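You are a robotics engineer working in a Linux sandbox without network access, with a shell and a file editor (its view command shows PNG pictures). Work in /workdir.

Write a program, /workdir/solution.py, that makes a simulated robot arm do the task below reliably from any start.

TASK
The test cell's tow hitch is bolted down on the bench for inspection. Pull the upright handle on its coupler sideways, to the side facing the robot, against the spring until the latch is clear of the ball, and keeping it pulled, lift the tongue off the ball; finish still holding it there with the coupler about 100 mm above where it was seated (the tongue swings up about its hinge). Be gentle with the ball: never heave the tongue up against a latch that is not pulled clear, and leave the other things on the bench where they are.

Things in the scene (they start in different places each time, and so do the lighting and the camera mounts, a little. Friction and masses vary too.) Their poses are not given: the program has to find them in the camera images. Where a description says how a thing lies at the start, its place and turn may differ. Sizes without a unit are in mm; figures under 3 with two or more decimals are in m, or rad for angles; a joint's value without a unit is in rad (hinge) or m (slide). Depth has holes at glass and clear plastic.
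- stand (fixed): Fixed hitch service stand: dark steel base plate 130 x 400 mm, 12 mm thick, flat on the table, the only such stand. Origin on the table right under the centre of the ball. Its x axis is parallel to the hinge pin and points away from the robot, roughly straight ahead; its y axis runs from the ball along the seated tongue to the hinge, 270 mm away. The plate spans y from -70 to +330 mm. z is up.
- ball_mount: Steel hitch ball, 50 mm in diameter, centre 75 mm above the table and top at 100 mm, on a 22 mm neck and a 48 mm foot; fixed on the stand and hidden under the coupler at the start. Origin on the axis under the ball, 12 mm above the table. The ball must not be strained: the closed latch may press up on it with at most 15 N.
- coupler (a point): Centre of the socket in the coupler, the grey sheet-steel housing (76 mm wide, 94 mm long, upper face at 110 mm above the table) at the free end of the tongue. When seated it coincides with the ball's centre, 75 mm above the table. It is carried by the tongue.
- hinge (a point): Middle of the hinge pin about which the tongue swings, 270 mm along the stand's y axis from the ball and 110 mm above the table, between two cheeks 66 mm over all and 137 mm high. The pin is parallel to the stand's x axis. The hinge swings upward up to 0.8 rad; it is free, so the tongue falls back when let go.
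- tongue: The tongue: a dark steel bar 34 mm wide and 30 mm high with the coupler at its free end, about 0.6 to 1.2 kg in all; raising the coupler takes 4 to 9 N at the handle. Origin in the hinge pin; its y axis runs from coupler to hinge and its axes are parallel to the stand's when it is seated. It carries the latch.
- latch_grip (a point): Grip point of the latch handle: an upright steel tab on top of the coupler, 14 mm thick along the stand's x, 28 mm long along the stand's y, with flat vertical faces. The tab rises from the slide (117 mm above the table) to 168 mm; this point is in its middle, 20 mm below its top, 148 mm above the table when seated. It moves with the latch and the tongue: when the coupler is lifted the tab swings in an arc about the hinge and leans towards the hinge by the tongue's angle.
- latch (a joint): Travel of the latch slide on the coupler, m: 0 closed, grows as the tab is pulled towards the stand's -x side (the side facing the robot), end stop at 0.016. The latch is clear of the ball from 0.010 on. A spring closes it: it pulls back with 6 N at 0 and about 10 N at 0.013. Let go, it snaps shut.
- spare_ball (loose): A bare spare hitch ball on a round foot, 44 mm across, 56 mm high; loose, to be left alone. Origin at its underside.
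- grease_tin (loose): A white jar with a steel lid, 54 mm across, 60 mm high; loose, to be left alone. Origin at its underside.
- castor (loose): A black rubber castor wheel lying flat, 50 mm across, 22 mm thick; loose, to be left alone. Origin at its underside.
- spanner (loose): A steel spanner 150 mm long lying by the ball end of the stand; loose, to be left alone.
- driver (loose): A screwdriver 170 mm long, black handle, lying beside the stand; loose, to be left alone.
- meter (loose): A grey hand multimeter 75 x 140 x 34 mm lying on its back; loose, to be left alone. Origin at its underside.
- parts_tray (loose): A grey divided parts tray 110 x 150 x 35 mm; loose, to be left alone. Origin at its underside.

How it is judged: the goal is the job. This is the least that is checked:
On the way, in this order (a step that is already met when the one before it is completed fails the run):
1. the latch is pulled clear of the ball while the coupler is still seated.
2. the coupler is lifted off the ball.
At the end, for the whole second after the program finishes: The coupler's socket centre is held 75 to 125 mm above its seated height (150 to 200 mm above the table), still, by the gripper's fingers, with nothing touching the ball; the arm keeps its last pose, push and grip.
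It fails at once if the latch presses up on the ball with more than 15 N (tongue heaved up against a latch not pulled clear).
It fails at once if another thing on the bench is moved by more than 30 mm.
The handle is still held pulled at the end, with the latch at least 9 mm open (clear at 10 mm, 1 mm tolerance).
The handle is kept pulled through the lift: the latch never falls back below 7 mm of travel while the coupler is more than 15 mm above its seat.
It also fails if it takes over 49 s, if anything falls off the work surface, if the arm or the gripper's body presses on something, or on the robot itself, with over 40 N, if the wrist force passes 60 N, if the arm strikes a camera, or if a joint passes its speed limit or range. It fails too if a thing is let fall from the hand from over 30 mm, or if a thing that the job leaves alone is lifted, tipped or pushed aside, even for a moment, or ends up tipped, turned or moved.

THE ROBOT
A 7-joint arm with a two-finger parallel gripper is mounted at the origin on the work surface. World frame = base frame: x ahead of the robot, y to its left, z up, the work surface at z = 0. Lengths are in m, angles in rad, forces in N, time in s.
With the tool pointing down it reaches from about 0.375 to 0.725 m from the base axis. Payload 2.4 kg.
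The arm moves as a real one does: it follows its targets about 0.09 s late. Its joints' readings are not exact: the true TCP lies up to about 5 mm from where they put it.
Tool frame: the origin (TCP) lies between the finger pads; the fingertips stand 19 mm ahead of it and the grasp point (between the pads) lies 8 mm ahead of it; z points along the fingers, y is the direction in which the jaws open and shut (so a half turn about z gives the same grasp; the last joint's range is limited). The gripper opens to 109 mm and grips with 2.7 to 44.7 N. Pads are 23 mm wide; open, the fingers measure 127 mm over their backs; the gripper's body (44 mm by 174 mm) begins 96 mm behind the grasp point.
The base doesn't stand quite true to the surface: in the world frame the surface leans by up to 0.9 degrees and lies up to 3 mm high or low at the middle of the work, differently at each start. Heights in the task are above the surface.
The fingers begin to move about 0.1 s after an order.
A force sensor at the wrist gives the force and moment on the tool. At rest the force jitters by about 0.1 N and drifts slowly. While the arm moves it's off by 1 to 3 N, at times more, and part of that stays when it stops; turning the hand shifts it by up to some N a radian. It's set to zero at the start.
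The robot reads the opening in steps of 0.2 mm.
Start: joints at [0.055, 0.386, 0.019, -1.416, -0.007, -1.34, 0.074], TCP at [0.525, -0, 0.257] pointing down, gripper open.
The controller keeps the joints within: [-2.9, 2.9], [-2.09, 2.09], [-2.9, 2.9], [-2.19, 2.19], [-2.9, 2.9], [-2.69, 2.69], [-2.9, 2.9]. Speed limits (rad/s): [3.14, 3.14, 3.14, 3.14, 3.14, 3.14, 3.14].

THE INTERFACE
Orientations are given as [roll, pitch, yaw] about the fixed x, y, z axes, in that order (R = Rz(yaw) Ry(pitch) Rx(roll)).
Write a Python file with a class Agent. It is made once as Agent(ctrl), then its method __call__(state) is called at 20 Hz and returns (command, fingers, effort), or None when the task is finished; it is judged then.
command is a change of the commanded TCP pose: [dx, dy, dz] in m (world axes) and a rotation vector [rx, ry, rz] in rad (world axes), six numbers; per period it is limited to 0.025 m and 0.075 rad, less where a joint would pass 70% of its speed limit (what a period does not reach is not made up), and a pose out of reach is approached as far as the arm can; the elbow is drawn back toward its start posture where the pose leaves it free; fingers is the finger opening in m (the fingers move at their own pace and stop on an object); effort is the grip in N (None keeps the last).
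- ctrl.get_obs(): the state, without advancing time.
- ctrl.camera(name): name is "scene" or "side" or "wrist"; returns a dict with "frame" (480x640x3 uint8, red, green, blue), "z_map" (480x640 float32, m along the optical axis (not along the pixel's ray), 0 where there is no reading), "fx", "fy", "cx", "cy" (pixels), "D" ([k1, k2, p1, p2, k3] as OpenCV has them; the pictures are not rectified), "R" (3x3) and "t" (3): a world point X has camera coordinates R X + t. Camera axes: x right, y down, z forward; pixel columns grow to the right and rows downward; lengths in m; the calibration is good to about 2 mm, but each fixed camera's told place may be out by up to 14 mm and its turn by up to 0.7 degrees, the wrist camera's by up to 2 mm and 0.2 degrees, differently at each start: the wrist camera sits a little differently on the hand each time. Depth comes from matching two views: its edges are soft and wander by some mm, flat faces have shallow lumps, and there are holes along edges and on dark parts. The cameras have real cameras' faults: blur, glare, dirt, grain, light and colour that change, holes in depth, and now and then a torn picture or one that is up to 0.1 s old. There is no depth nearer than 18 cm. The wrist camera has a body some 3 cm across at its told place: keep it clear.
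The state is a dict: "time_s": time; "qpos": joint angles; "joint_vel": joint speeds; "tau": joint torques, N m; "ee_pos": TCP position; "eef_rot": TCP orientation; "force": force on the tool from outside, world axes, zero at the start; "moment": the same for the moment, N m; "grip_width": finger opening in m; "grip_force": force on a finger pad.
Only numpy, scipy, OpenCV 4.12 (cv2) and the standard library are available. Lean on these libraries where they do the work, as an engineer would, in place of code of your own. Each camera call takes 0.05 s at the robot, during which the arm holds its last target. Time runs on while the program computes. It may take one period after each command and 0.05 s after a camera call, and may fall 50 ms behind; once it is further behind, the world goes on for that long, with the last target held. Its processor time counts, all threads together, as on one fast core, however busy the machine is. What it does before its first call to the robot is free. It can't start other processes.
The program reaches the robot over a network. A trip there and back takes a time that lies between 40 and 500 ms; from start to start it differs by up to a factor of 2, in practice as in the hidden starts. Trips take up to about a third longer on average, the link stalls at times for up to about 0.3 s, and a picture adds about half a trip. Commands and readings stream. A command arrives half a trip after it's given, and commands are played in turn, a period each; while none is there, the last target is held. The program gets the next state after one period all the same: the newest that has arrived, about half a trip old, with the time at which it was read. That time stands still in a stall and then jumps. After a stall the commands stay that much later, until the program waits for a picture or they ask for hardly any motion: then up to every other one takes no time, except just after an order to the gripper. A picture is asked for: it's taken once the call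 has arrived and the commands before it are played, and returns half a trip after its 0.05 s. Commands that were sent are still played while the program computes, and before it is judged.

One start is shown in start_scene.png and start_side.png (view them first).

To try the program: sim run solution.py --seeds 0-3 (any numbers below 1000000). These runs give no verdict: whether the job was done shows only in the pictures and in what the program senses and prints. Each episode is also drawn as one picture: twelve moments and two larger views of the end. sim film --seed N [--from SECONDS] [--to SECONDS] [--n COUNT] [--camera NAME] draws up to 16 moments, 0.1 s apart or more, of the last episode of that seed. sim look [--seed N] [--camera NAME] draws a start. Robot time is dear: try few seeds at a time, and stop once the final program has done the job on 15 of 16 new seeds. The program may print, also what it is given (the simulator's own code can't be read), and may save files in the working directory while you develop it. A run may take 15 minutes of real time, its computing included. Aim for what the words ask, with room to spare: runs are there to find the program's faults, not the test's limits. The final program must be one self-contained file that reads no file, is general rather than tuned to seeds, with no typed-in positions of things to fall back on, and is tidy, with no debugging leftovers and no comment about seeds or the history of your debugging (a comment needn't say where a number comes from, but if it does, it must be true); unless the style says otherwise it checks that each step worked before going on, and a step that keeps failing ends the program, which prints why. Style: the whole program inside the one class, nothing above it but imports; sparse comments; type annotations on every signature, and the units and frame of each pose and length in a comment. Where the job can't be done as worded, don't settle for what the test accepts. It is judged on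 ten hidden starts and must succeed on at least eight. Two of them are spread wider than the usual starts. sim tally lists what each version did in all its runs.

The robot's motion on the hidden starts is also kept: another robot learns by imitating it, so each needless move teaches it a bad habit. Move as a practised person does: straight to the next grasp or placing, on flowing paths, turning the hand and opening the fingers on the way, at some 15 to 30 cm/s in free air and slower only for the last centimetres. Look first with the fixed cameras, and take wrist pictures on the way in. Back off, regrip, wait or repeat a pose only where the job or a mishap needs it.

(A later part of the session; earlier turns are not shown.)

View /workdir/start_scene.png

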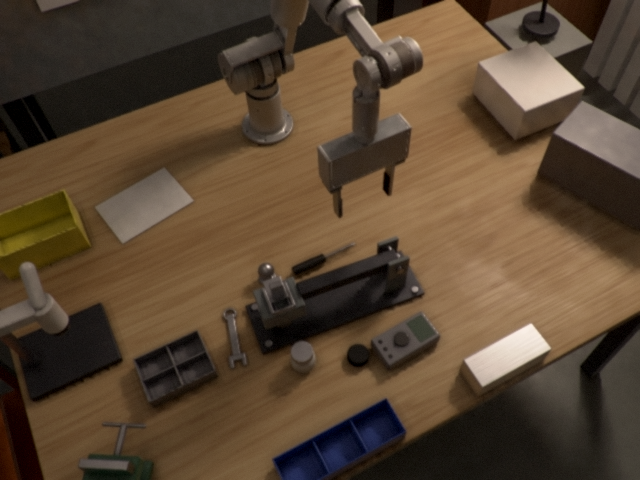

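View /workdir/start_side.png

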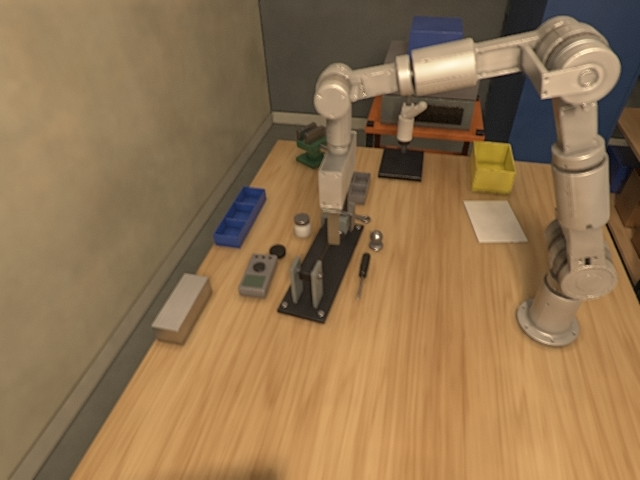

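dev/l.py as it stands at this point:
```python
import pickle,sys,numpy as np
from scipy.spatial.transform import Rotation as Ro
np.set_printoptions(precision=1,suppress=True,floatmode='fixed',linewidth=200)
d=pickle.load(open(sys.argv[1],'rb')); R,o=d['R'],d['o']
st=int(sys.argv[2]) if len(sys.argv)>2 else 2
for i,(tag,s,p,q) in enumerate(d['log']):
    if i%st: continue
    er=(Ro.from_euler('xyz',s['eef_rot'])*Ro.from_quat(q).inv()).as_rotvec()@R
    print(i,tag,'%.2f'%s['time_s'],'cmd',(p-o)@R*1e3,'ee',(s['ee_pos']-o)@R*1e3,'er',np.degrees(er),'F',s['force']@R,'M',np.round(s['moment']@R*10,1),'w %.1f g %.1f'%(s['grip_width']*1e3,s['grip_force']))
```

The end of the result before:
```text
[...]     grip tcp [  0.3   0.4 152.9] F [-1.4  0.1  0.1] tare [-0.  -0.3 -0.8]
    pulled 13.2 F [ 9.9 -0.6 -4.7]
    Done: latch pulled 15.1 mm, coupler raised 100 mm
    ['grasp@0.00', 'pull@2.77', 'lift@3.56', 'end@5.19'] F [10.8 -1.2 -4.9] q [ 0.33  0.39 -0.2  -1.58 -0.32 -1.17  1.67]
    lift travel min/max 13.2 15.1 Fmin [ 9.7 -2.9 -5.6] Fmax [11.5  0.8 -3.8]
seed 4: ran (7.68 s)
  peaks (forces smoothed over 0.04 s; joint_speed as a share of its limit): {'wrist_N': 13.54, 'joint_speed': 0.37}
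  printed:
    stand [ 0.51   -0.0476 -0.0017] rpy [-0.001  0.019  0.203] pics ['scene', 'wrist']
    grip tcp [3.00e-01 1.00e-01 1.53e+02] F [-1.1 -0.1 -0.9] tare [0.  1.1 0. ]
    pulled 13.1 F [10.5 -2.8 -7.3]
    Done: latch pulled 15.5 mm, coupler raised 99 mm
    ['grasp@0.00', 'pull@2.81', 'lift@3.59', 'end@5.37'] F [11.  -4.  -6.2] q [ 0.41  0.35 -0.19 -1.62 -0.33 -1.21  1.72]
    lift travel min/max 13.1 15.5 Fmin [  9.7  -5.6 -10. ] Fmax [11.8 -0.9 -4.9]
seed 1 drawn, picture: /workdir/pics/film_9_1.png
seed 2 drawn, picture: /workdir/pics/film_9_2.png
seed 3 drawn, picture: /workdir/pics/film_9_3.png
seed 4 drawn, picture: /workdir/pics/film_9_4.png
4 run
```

```bash
cd /workdir; ls data; python3 dev/l.py data/s*_0.5786.pk 2 | head -75;  python3 dev/l.py data/s*_0.5398.pk 2 | tail -38
```

```text
p1799217893.14_895.pk
p1799217893.28_896.pk
p1799217893.50_893.pk
p1799217893.81_892.pk
r1799218115.19.pk
s1799218388_0.5394.pk
s1799218389_0.5398.pk
s1799218391_0.5100.pk
s1799218433_0.5786.pk
0 grasp 0.00 cmd [ -2.5  98.6 257.5] ee [ -2.9 102.1 256.7] er [0.3 0.1 0.4] F [0.0 0.0 0.0] M [-0.0 -0.1  0.0] w 108.8 g 0.0
2 grasp 0.43 cmd [ -2.4  92.5 257.5] ee [ -2.9 102.1 256.7] er [0.3 0.1 2.8] F [-0.0  0.1 -0.2] M [-0.1 -0.0  0.0] w 108.8 g 0.0
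4 grasp 0.54 cmd [ -2.3  81.8 257.5] ee [ -2.8 101.8 257.0] er [0.2 0.0 7.1] F [ 0.2  0.4 -0.5] M [0.3 0.1 0.0] w 108.3 g 0.0
6 grasp 0.63 cmd [ -2.1  67.9 255.3] ee [ -1.6  97.6 258.7] er [-0.1 -0.2 11.2] F [ 0.3  1.0 -0.6] M [ 0.3 -0.2  0.2] w 98.8 g 0.0
8 grasp 0.73 cmd [ -1.9  52.2 248.4] ee [ -1.7  87.4 258.9] er [-0.2 -0.3 14.1] F [ 0.0  1.2 -1.3] M [0.2 0.1 0.1] w 84.6 g 0.0
10 grasp 0.83 cmd [ -1.7  36.3 237.8] ee [ -1.4  74.1 257.4] er [-0.2 -0.3 16.0] F [-0.5  0.5  0.6] M [ 0.1 -0.1  0.0] w 69.9 g 0.0
12 grasp 0.94 cmd [ -1.6  21.5 224.7] ee [ -1.4  57.6 250.9] er [-0.2 -0.3 16.1] F [0.0 1.3 0.2] M [ 0.2 -0.0  0.0] w 54.5 g 0.0
14 grasp 1.02 cmd [ -1.4   9.5 210.1] ee [ -1.4  46.0 244.2] er [-0.3 -0.3 17.7] F [-0.2 -0.6  1.0] M [-0.1  0.0 -0.0] w 50.9 g 0.0
16 grasp 1.14 cmd [ -1.3   1.6 195.3] ee [ -1.4  27.5 229.3] er [-0.2 -0.3 14.9] F [-1.0  0.9 -0.9] M [-0.0 -0.0  0.1] w 50.0 g 0.0
18 grasp 1.24 cmd [ -1.3  -0.8 181.1] ee [ -1.3  13.5 215.0] er [-0.2 -0.3 12.1] F [-0.2  0.2 -0.4] M [ 0.0 -0.1  0.1] w 50.0 g 0.0
20 grasp 1.33 cmd [ -1.4  -0.8 168.9] ee [ -2.2   3.7 201.7] er [-0.2 -0.3  8.8] F [ 0.1 -0.6  0.4] M [-0.2  0.1 -0.2] w 50.0 g 0.0
22 grasp 1.43 cmd [ -1.4  -0.8 159.7] ee [ -1.0  -1.7 188.2] er [-0.3 -0.4  4.2] F [ 1.6 -0.0 -1.1] M [-0.1  0.0 -0.2] w 50.0 g 0.0
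24 grasp 1.53 cmd [ -1.4  -0.8 154.5] ee [ -1.3  -2.8 175.4] er [-0.2 -0.4  1.0] F [-0.1  1.0  0.0] M [-0.1  0.0 -0.0] w 50.0 g 0.0
26 grasp 1.63 cmd [ -1.4  -0.8 153.8] ee [ -1.8  -2.6 166.2] er [-0.1 -0.2 -0.1] F [-0.3  0.9 -0.2] M [-0.0  0.0 -0.0] w 50.0 g 0.0
28 grasp 1.73 cmd [ -1.4  -0.8 153.8] ee [ -1.8  -1.5 159.2] er [-0.0 -0.1 -0.2] F [ 0.0  0.8 -0.3] M [-0.0 -0.2  0.0] w 50.0 g 0.0
30 grasp 1.83 cmd [ -1.4  -0.8 153.8] ee [ -1.1  -0.5 155.5] er [ 0.0 -0.1 -0.1] F [-0.6  0.5 -0.0] M [-0.0 -0.1 -0.1] w 50.0 g 0.0
32 grasp 1.93 cmd [ -1.4  -0.8 153.8] ee [ -0.4   0.1 154.6] er [ 0.0 -0.0  0.1] F [ 0.1  0.1 -0.1] M [-0.0 -0.2 -0.1] w 44.1 g 0.0
34 grasp 2.04 cmd [ -1.4  -0.8 153.8] ee [ -0.1   0.6 153.7] er [0.0 0.0 0.1] F [-0.1  0.6  0.2] M [-0.1 -0.0  0.0] w 29.2 g 0.0
36 grasp 2.13 cmd [ -1.4  -0.8 153.8] ee [ -1.2   0.8 153.1] er [0.1 0.3 0.2] F [-3.1  1.7  0.7] M [ 0.1  2.7 -0.2] w 15.9 g 0.0
38 pull 2.23 cmd [ -2.8  -0.8 153.7] ee [ -2.0   0.7 153.0] er [ 0.3  0.2 -0.1] F [-1.2  3.8  2.7] M [ 4.3  2.7 -0.6] w 13.8 g 41.9
40 pull 2.33 cmd [ -6.5  -0.8 153.4] ee [ -2.0   0.7 153.1] er [0.2 0.3 0.0] F [-2.9  3.4  1.9] M [ 4.2  4.4 -0.8] w 13.8 g 41.9
42 pull 2.43 cmd [-11.2  -0.8 153.1] ee [ -2.0   0.7 153.1] er [0.2 0.2 0.0] F [-2.1  3.6  0.9] M [ 4.0  4.4 -1.0] w 13.8 g 41.9
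44 pull 2.53 cmd [-15.9  -0.8 152.7] ee [ -2.2   0.8 153.1] er [ 0.1 -0.1 -0.0] F [ 3.0  3.1 -0.8] M [ 2.7 -0.6 -1.5] w 13.8 g 42.0
46 pull 2.63 cmd [-19.5  -0.8 152.4] ee [ -3.0   0.8 153.1] er [-0.0 -0.5  0.0] F [ 6.9  2.5 -0.8] M [ 3.4 -4.2 -2.3] w 13.8 g 42.3
48 pull 2.73 cmd [-21.0  -0.9 152.3] ee [ -7.0   0.8 153.0] er [-0.0 -0.6  0.0] F [ 7.2  2.5 -0.5] M [ 3.8 -5.5 -2.5] w 13.8 g 42.4
50 pull 2.83 cmd [-21.0  -0.9 152.3] ee [-10.4   0.8 153.0] er [-0.1 -0.7  0.1] F [ 8.6  2.2 -0.3] M [ 3.7 -7.6 -2.6] w 14.0 g 42.4
52 pull 2.93 cmd [-21.0  -0.9 152.3] ee [-12.6   0.8 153.0] er [-0.1 -0.8  0.1] F [ 8.6  2.1 -0.1] M [ 3.6 -8.3 -2.7] w 14.0 g 42.5
54 pull 3.03 cmd [-21.0  -0.9 152.3] ee [-13.0   0.9 153.0] er [-0.1 -0.8  0.1] F [ 9.4  1.9 -0.1] M [ 3.2 -8.6 -3.0] w 14.0 g 42.5
56 pull 3.13 cmd [-21.0  -0.9 152.3] ee [-13.0   0.9 153.0] er [-0.1 -0.8  0.1] F [9.0 1.9 0.2] M [ 3.2 -8.5 -3.0] w 14.0 g 42.5
58 pull 3.23 cmd [-21.0  -0.9 152.3] ee [-13.0   0.9 153.0] er [-0.1 -0.8  0.1] F [ 9.2  1.6 -0.1] M [ 3.2 -8.5 -3.2] w 14.0 g 42.5
60 pull 3.33 cmd [-21.0  -0.9 152.3] ee [-13.0   0.9 153.0] er [-0.1 -0.8  0.1] F [ 9.2  1.7 -0.2] M [ 3.1 -8.6 -3.3] w 14.0 g 42.5
62 pull 3.43 cmd [-21.0  -0.9 152.3] ee [-13.0   0.9 153.0] er [-0.1 -0.8  0.1] F [ 9.1  1.9 -0.1] M [ 3.2 -8.5 -3.1] w 14.0 g 42.5
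64 pull 3.54 cmd [-21.0  -0.9 152.3] ee [-13.0   0.9 153.0] er [-0.1 -0.8  0.1] F [ 9.2  1.8 -0.4] M [ 3.2 -8.6 -3.2] w 14.0 g 42.5
66 pull 3.62 cmd [-21.0  -0.9 152.3] ee [-13.0   0.9 153.0] er [-0.1 -0.8  0.1] F [ 9.3  1.8 -0.2] M [ 3.2 -8.6 -3.1] w 14.0 g 42.5
68 pull 3.74 cmd [-21.0  -0.9 152.3] ee [-13.0   0.9 153.0] er [-0.1 -0.8  0.1] F [ 9.3  1.8 -0.1] M [ 3.2 -8.6 -3.2] w 14.0 g 42.5
70 pull 3.83 cmd [-21.0  -0.9 152.3] ee [-13.0   0.8 153.0] er [-0.1 -0.8  0.1] F [ 9.2  1.8 -0.3] M [ 3.2 -8.6 -3.2] w 14.0 g 42.5
72 pull 3.92 cmd [-21.0  -0.9 152.3] ee [-13.0   0.9 153.0] er [-0.1 -0.8  0.1] F [ 9.3  1.9 -0.2] M [ 3.1 -8.6 -3.1] w 14.0 g 42.5
74 pull 4.03 cmd [-21.0  -0.9 152.3] ee [-13.0   0.9 153.0] er [-0.1 -0.8  0.1] F [ 8.9  1.8 -0.3] M [ 3.1 -8.7 -3.1] w 14.0 g 42.5
76 pull 4.13 cmd [-21.0  -0.9 152.3] ee [-13.0   0.9 153.0] er [-0.1 -0.8  0.1] F [ 9.2  1.8 -0.4] M [ 3.2 -8.7 -3.1] w 14.0 g 42.5
78 pull 4.23 cmd [-21.0  -0.9 152.3] ee [-13.0   0.9 153.0] er [-0.1 -0.8  0.1] F [ 9.1  1.6 -0.2] M [ 3.1 -8.7 -3.1] w 14.0 g 42.5
80 pull 4.34 cmd [-21.0  -0.9 152.3] ee [-13.0   0.9 153.0] er [-0.1 -0.8  0.1] F [ 9.2  1.8 -0.5] M [ 3.1 -8.6 -3.1] w 14.0 g 42.5
82 pull 4.42 cmd [-21.0  -0.9 152.3] ee [-13.0   0.9 153.0] er [-0.1 -0.8  0.1] F [ 9.2  1.7 -0.3] M [ 3.1 -8.6 -3.3] w 14.0 g 42.5
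84 pull 4.53 cmd [-21.0  -0.9 152.3] ee [-13.0   0.9 153.0] er [-0.1 -0.8  0.1] F [ 9.2  1.9 -0.5] M [ 3.1 -8.6 -3.1] w 14.0 g 42.5
86 pull 4.63 cmd [-21.0  -0.9 152.3] ee [-13.0   0.9 153.0] er [-0.1 -0.8  0.1] F [ 9.4  1.9 -0.5] M [ 3.1 -8.7 -3.2] w 14.0 g 42.5
88 pull 4.72 cmd [-21.0  -0.9 152.3] ee [-13.0   0.8 153.0] er [-0.1 -0.8  0.1] F [ 9.2  1.8 -0.4] M [ 3.1 -8.7 -3.2] w 14.0 g 42.5
90 pull 4.82 cmd [-21.0  -0.9 152.3] ee [-13.0   0.9 152.9] er [-0.1 -0.8  0.1] F [ 9.4  2.0 -0.5] M [ 3.1 -8.6 -3.2] w 14.0 g 42.5
92 pull 4.93 cmd [-21.0  -0.9 152.3] ee [-13.0   0.9 152.9] er [-0.1 -0.8  0.1] F [ 9.2  1.9 -0.4] M [ 3.0 -8.6 -3.1] w 14.0 g 42.5
94 pull 5.04 cmd [-21.0  -0.9 152.3] ee [-13.0   0.9 153.0] er [-0.1 -0.8  0.1] F [ 9.2  1.9 -0.3] M [ 3.0 -8.6 -3.3] w 14.0 g 42.5
96 pull 5.13 cmd [-21.0  -0.9 152.3] ee [-13.0   0.9 152.9] er [-0.1 -0.8  0.1] F [ 9.4  1.8 -0.4] M [ 3.0 -8.6 -3.1] w 14.0 g 42.5
98 pull 5.23 cmd [-21.0  -0.9 152.3] ee [-13.0   0.9 152.9] er [-0.1 -0.8  0.1] F [ 9.2  1.9 -0.3] M [ 3.1 -8.6 -3.1] w 14.0 g 42.5
100 pull 5.34 cmd [-19.0  -0.8 152.5] ee [-13.0   0.9 152.9] er [-0.1 -0.8  0.1] F [ 9.2  1.8 -0.4] M [ 3.0 -8.6 -3.2] w 14.0 g 42.5
102 pull 5.43 cmd [-14.1  -0.8 152.9] ee [-13.0   0.9 152.9] er [-0.1 -0.8  0.1] F [ 9.3  1.7 -0.4] M [ 3.0 -8.7 -3.3] w 14.0 g 42.5
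104 pull 5.53 cmd [ -8.3  -0.8 153.3] ee [-13.0   0.9 152.9] er [-0.1 -0.8  0.1] F [8.8 1.4 0.2] M [ 2.7 -7.7 -3.0] w 14.0 g 42.5
106 pull 5.64 cmd [ -3.4  -0.8 153.7] ee [-11.5   0.9 153.1] er [-0.1 -0.7  0.0] F [ 8.1  0.8 -7.0] M [ 1.4 -6.7 -2.4] w 13.8 g 42.4
108 pull 5.73 cmd [ -1.4  -0.8 153.8] ee [ -7.9   0.8 153.1] er [-0.0 -0.6  0.0] F [ 7.2  1.7 -7.1] M [ 1.2 -5.3 -1.8] w 13.8 g 42.3
110 pull 5.83 cmd [ -1.4  -0.8 153.8] ee [ -3.5   0.8 153.2] er [ 0.0 -0.5  0.0] F [ 6.1  1.5 -7.7] M [ 1.2 -3.7 -1.6] w 13.8 g 42.2
112 pull 5.93 cmd [ -1.4  -0.8 153.8] ee [ -2.1   0.8 153.2] er [ 0.1 -0.2 -0.0] F [ 2.5  2.6 -7.8] M [ 2.3 -0.6 -1.4] w 13.8 g 42.0
114 pull 6.04 cmd [ -1.4  -0.8 153.8] ee [ -2.1   0.8 153.2] er [ 0.2 -0.0 -0.0] F [ 1.3  3.2 -8.8] M [ 2.2 -2.4 -1.4] w 13.8 g 42.0
116 pull 6.13 cmd [ -1.4  -0.8 153.8] ee [ -2.1   0.8 153.5] er [ 0.2  0.0 -0.0] F [ 1.1  3.8 -9.3] M [ 2.1 -3.1 -1.4] w 13.8 g 42.0
118 pull 6.23 cmd [ -1.4  -0.8 153.8] ee [ -2.0   0.8 153.6] er [ 0.2  0.1 -0.0] F [-0.0  4.4 -9.6] M [ 3.0 -2.5 -1.8] w 13.8 g 42.0
120 pull 6.33 cmd [ -1.4  -0.8 153.8] ee [ -1.3  -3.3 155.6] er [-0.4 -0.1  0.1] F [-0.4  0.5  0.2] M [-0.1 -0.1 -0.1] w 19.9 g 0.0
122 pull 6.43 cmd [ -1.4  -0.8 153.8] ee [ -3.3  -4.5 155.7] er [-0.2  0.0 -0.0] F [-0.0  1.2 -0.2] M [ 0.6  0.4 -0.0] w 33.4 g 0.0
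124 pull 6.53 cmd [ -1.4  -0.8 153.8] ee [ -2.8  -4.9 155.7] er [-0.3 -0.1 -0.2] F [ 0.2  0.3 -0.1] M [ 0.0 -0.2  0.0] w 47.9 g 0.0
126 pull 6.64 cmd [ -1.4  -0.8 162.6] ee [ -1.5  -3.7 155.6] er [-0.2 -0.1 -0.1] F [-0.0  0.3  0.2] M [-0.0 -0.2  0.0] w 63.8 g 0.0
128 pull 6.72 cmd [ -1.3  -0.8 184.2] ee [ -1.0  -2.9 155.3] er [-0.2 -0.1 -0.0] F [-0.6  0.2  0.1] M [ 0.0 -0.1 -0.0] w 74.9 g 0.0
130 pull 6.84 cmd [ -1.3  -0.8 211.2] ee [ -2.1  -0.6 156.4] er [0.1 0.2 0.0] F [ 0.1  0.9 -2.8] M [ 0.2 -0.1 -0.1] w 93.2 g 0.0
132 pull 6.93 cmd [ -1.3  -0.8 236.4] ee [ -2.9   0.8 169.6] er [0.4 0.4 0.0] F [-1.0  1.2 -0.9] M [-0.0 -0.1 -0.1] w 105.4 g 0.0
134 pull 7.03 cmd [ -1.2  -0.8 252.5] ee [ -1.3  -0.1 194.0] er [0.2 0.1 0.0] F [ 0.5 -0.1 -0.7] M [-0.2 -0.6 -0.1] w 108.5 g 0.0
136 pull 7.13 cmd [ -1.2  -0.8 254.8] ee [ -0.9  -0.3 220.8] er [0.1 0.1 0.1] F [0.1 1.7 1.2] M [-0.1 -0.2 -0.1] w 108.8 g 0.0
138 pull 7.23 cmd [ -1.2  -0.8 254.8] ee [ -0.6  -0.5 242.7] er [0.0 0.0 0.1] F [-0.4 -0.1  0.1] M [-0.0 -0.2  0.1] w 108.8 g 0.0
140 pull 7.33 cmd [ -1.2  -0.8 254.8] ee [ -0.6  -0.6 252.8] er [ 0.0 -0.0  0.1] F [-0.4  0.4  1.0] M [-0.0 -0.1 -0.1] w 108.8 g 0.0
142 grasp 7.43 cmd [ -1.2  -0.8 254.8] ee [ -1.0  -0.3 253.9] er [0.1 0.1 0.0] F [-0.2  0.3  0.1] M [ 0.0 -0.1 -0.0] w 108.8 g 0.0
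144 grasp 7.92 cmd [ -1.1  -0.8 254.8] ee [ -1.3  -0.8 255.1] er [0.0 0.0 0.0] F [-0.3  0.2  0.1] M [-0.1 -0.0 -0.0] w 108.8 g 0.0
146 grasp 8.02 cmd [ -0.9  -0.8 254.8] ee [ -1.2  -0.8 255.2] er [ 0.0  0.0 -0.0] F [-0.1  0.0  0.4] M [-0.1 -0.1 -0.0] w 108.8 g 0.0
148 grasp 8.11 cmd [ -0.6  -0.7 252.7] ee [ -1.2  -0.8 255.2] er [ 0.0  0.0 -0.0] F [-0.1 -0.0  0.2] M [-0.1 -0.1  0.0] w 100.9 g 0.0
32 grasp 2.09 cmd [  1.0   0.0 161.6] ee [  0.4  -3.6 186.1] er [-0.1 -0.3 -5.6] F [ 0.1 -0.5 -0.3] M [-0.4  0.1 -0.0] w 50.0 g 0.0
34 grasp 2.18 cmd [  1.0  -0.0 156.9] ee [  0.4  -1.5 177.9] er [ 0.0 -0.2 -2.3] F [ 0.2  1.0 -0.1] M [-0.3 -0.1 -0.0] w 50.0 g 0.0
36 grasp 2.26 cmd [  1.0   0.0 154.3] ee [  0.6   0.9 171.9] er [ 0.1 -0.1 -0.7] F [-0.3 -0.1  0.1] M [0.0 0.2 0.0] w 50.0 g 0.0
38 grasp 2.38 cmd [  1.0   0.0 154.0] ee [  1.8   0.7 163.1] er [ 0.0 -0.2  0.1] F [-0.4 -0.5 -0.1] M [-0.2 -0.1 -0.0] w 50.0 g 0.0
40 grasp 2.49 cmd [  1.0   0.0 154.0] ee [  1.5  -0.1 157.7] er [-0.0 -0.1  0.0] F [-0.2 -0.0 -0.6] M [-0.1  0.0 -0.0] w 50.0 g 0.0
42 grasp 2.58 cmd [  1.0   0.0 154.0] ee [  1.1  -0.1 155.4] er [-0.0 -0.1  0.0] F [-0.3 -0.0 -0.2] M [-0.2  0.1  0.0] w 50.0 g 0.0
44 grasp 2.67 cmd [  1.0   0.0 154.0] ee [  0.9  -0.1 154.7] er [-0.0 -0.0  0.0] F [-0.3 -0.3  0.0] M [-0.1 -0.1 -0.0] w 47.6 g 0.0
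46 grasp 2.79 cmd [  1.0   0.0 154.0] ee [  0.2   0.0 154.1] er [0.0 0.1 0.0] F [ 0.3 -0.1 -0.0] M [-0.2 -0.2  0.1] w 32.9 g 0.0
48 grasp 2.89 cmd [  1.0   0.0 154.0] ee [  0.1   0.1 153.7] er [0.0 0.1 0.0] F [-2.7  0.2 -0.6] M [-0.3 -3.1  0.1] w 18.3 g 2.0
50 pull 2.99 cmd [ -0.3  -0.0 153.9] ee [  2.3   0.1 153.8] er [-0.0 -0.2  0.0] F [ 5.2 -1.0 -3.7] M [-1.5 -6.3  0.1] w 13.8 g 42.0
52 pull 3.07 cmd [ -3.6   0.0 153.6] ee [  2.3   0.2 153.8] er [-0.0 -0.2  0.0] F [ 5.3 -1.0 -4.5] M [-1.8 -7.1  0.1] w 13.8 g 42.0
54 pull 3.19 cmd [ -7.9   0.0 153.3] ee [  2.2   0.2 153.8] er [-0.0 -0.2  0.0] F [ 6.4 -1.2 -4.8] M [-2.1 -9.4 -0.1] w 13.8 g 42.0
56 pull 3.29 cmd [-12.2  -0.0 152.9] ee [  2.0   0.1 153.7] er [ 0.0 -0.3  0.0] F [ 7.1 -0.8  0.8] M [-0.9 -8.1 -0.1] w 13.8 g 42.0
58 pull 3.39 cmd [-15.4  -0.0 152.6] ee [ -0.4   0.1 153.7] er [-0.0 -0.4  0.0] F [ 7.6 -0.8  2.0] M [-0.8 -8.4 -0.1] w 13.8 g 42.1
60 pull 3.48 cmd [-16.8   0.0 152.5] ee [ -3.5   0.1 153.6] er [-0.0 -0.5  0.0] F [ 7.9 -0.7  2.4] M [-0.8 -9.3 -0.1] w 13.8 g 42.1
62 pull 3.59 cmd [-16.8   0.0 152.5] ee [ -7.2   0.1 153.6] er [-0.0 -0.6  0.0] F [ 9.5 -1.1  2.9] M [ -0.9 -10.5  -0.0] w 13.8 g 42.2
64 pull 3.68 cmd [-16.8   0.0 152.5] ee [ -9.5   0.1 153.6] er [-0.0 -0.6  0.0] F [ 9.5 -1.5  2.6] M [ -0.9 -11.5  -0.0] w 14.0 g 42.3
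66 pull 3.79 cmd [-16.8   0.0 152.5] ee [-10.4   0.1 153.6] er [-0.0 -0.7  0.0] F [ 9.8 -0.9  2.7] M [ -1.0 -11.8  -0.0] w 14.0 g 42.3
68 pull 3.88 cmd [-16.8   0.0 152.5] ee [-10.6   0.1 153.6] er [-0.0 -0.7  0.0] F [ 9.9 -1.0  2.4] M [ -1.2 -12.1   0.1] w 14.0 g 42.3
70 lift 3.98 cmd [-16.8   0.2 154.0] ee [-10.9   0.1 153.6] er [ 0.3 -0.7  0.0] F [10.2 -1.0  1.5] M [ -1.4 -12.1   0.0] w 14.0 g 42.3
72 lift 4.09 cmd [-16.8   0.9 158.1] ee [-11.2   0.1 153.7] er [ 1.1 -0.7  0.0] F [10.7 -1.4  0.9] M [ -1.6 -12.4   0.1] w 14.0 g 42.3
74 lift 4.19 cmd [-16.8   2.2 164.4] ee [-11.5   0.2 153.7] er [ 2.4 -0.6  0.0] F [10.4 -1.5 -0.3] M [ -1.4 -12.8  -0.1] w 14.0 g 42.3
76 lift 4.29 cmd [-16.8   3.9 172.5] ee [-12.2   0.2 153.9] er [ 3.8 -0.5 -0.0] F [11.1 -2.1 -5.7] M [  0.7 -13.9   0.1] w 13.8 g 42.2
78 lift 4.37 cmd [-16.8   6.3 181.8] ee [-13.0   0.5 155.7] er [ 5.4 -0.4 -0.1] F [10.4 -0.9 -5.4] M [  5.4 -15.5   1.0] w 13.8 g 42.1
80 lift 4.47 cmd [-16.8   9.2 191.8] ee [-12.9   1.6 162.3] er [ 6.0 -0.4 -0.0] F [ 9.8 -1.7 -4.4] M [  2.8 -15.4   0.9] w 13.8 g 42.0
82 lift 4.59 cmd [-16.8  12.7 202.2] ee [-12.9   3.6 171.7] er [ 6.3 -0.3 -0.0] F [10.3 -2.1 -4.9] M [  3.5 -15.7   1.7] w 13.8 g 42.0
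84 lift 4.68 cmd [-16.8  16.6 212.4] ee [-13.0   5.6 180.3] er [ 6.8 -0.3 -0.0] F [10.0 -2.8 -3.7] M [  3.9 -15.8   2.1] w 13.8 g 42.0
86 lift 4.73 cmd [-16.8  20.7 222.1] ee [-13.0   7.0 185.3] er [ 7.9 -0.3 -0.0] F [11.1 -2.4 -3.6] M [  4.0 -15.7   2.5] w 13.8 g 42.0
88 lift 4.73 cmd [-16.8  24.8 230.7] ee [-13.0   7.0 185.3] er [ 9.9 -0.3 -0.0] F [11.1 -2.4 -3.6] M [  4.0 -15.7   2.5] w 13.8 g 42.0
90 lift 4.99 cmd [-16.8  28.5 238.1] ee [-12.1  13.6 206.0] er [ 7.1 -0.5  0.0] F [10.8 -3.8 -4.0] M [ -0.3 -15.0   3.2] w 13.8 g 42.1
92 lift 5.06 cmd [-16.8  31.6 243.7] ee [-13.5  14.0 207.2] er [ 8.0 -0.2 -0.0] F [ 9.8 -3.1 -7.1] M [  5.0 -17.2   4.9] w 13.8 g 42.0
94 lift 5.19 cmd [-16.8  33.7 247.4] ee [-13.0  18.9 219.5] er [ 6.1 -0.3  0.0] F [10.5 -3.1 -5.2] M [  3.0 -16.4   4.8] w 13.8 g 42.0
96 lift 5.29 cmd [-16.8  34.5 248.7] ee [-12.9  22.9 228.3] er [ 4.4 -0.3  0.0] F [10.0 -2.7 -4.8] M [  2.5 -16.3   5.2] w 13.8 g 42.0
98 lift 5.36 cmd [-16.8  34.5 248.7] ee [-12.9  25.3 233.4] er [ 3.2 -0.3  0.0] F [ 9.9 -3.2 -4.1] M [  2.6 -16.1   5.7] w 13.8 g 42.0
100 lift 5.49 cmd [-16.8  34.5 248.7] ee [-12.9  29.4 241.4] er [ 1.3 -0.3  0.0] F [ 9.8 -3.4 -3.7] M [  2.5 -16.0   6.1] w 13.8 g 42.0
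102 lift 5.58 cmd [-16.8  34.5 248.7] ee [-12.9  31.4 245.0] er [ 0.5 -0.3  0.0] F [ 9.6 -3.0 -3.8] M [  2.0 -15.8   6.3] w 13.8 g 42.0
104 lift 5.69 cmd [-16.8  34.5 248.7] ee [-12.9  32.4 246.8] er [ 0.2 -0.4  0.1] F [11.0 -3.3 -4.7] M [  1.9 -16.0   6.4] w 13.8 g 42.0
106 lift 5.78 cmd [-16.8  34.5 248.7] ee [-13.0  32.5 247.1] er [ 0.1 -0.4  0.1] F [10.9 -2.8 -5.1] M [  2.9 -15.9   6.6] w 13.8 g 42.0
Traceback (most recent call last):
  File "/workdir/dev/l.py", line 9, in <module>
    print(i,tag,'%.2f'%s['time_s'],'cmd',(p-o)@R*1e3,'ee',(s['ee_pos']-o)@R*1e3,'er',np.degrees(er),'F',s['force']@R,'M',np.round(s['moment']@R*10,1),'w %.1f g %.1f'%(s['grip_width']*1e3,s['grip_force']))
    ~~~~~^^^^^^^^^^^^^^^^^^^^^^^^^^^^^^^^^^^^^^^^^^^^^^^^^^^^^^^^^^^^^^^^^^^^^^^^^^^^^^^^^^^^^^^^^^^^^^^^^^^^^^^^^^^^^^^^^^^^^^^^^^^^^^^^^^^^^^^^^^^^^^^^^^^^^^^^^^^^^^^^^^^^^^^^^^^^^^^^^^^^^^^^^^^^^^^^^^^
BrokenPipeError: [Errno 32] Broken pipe
```

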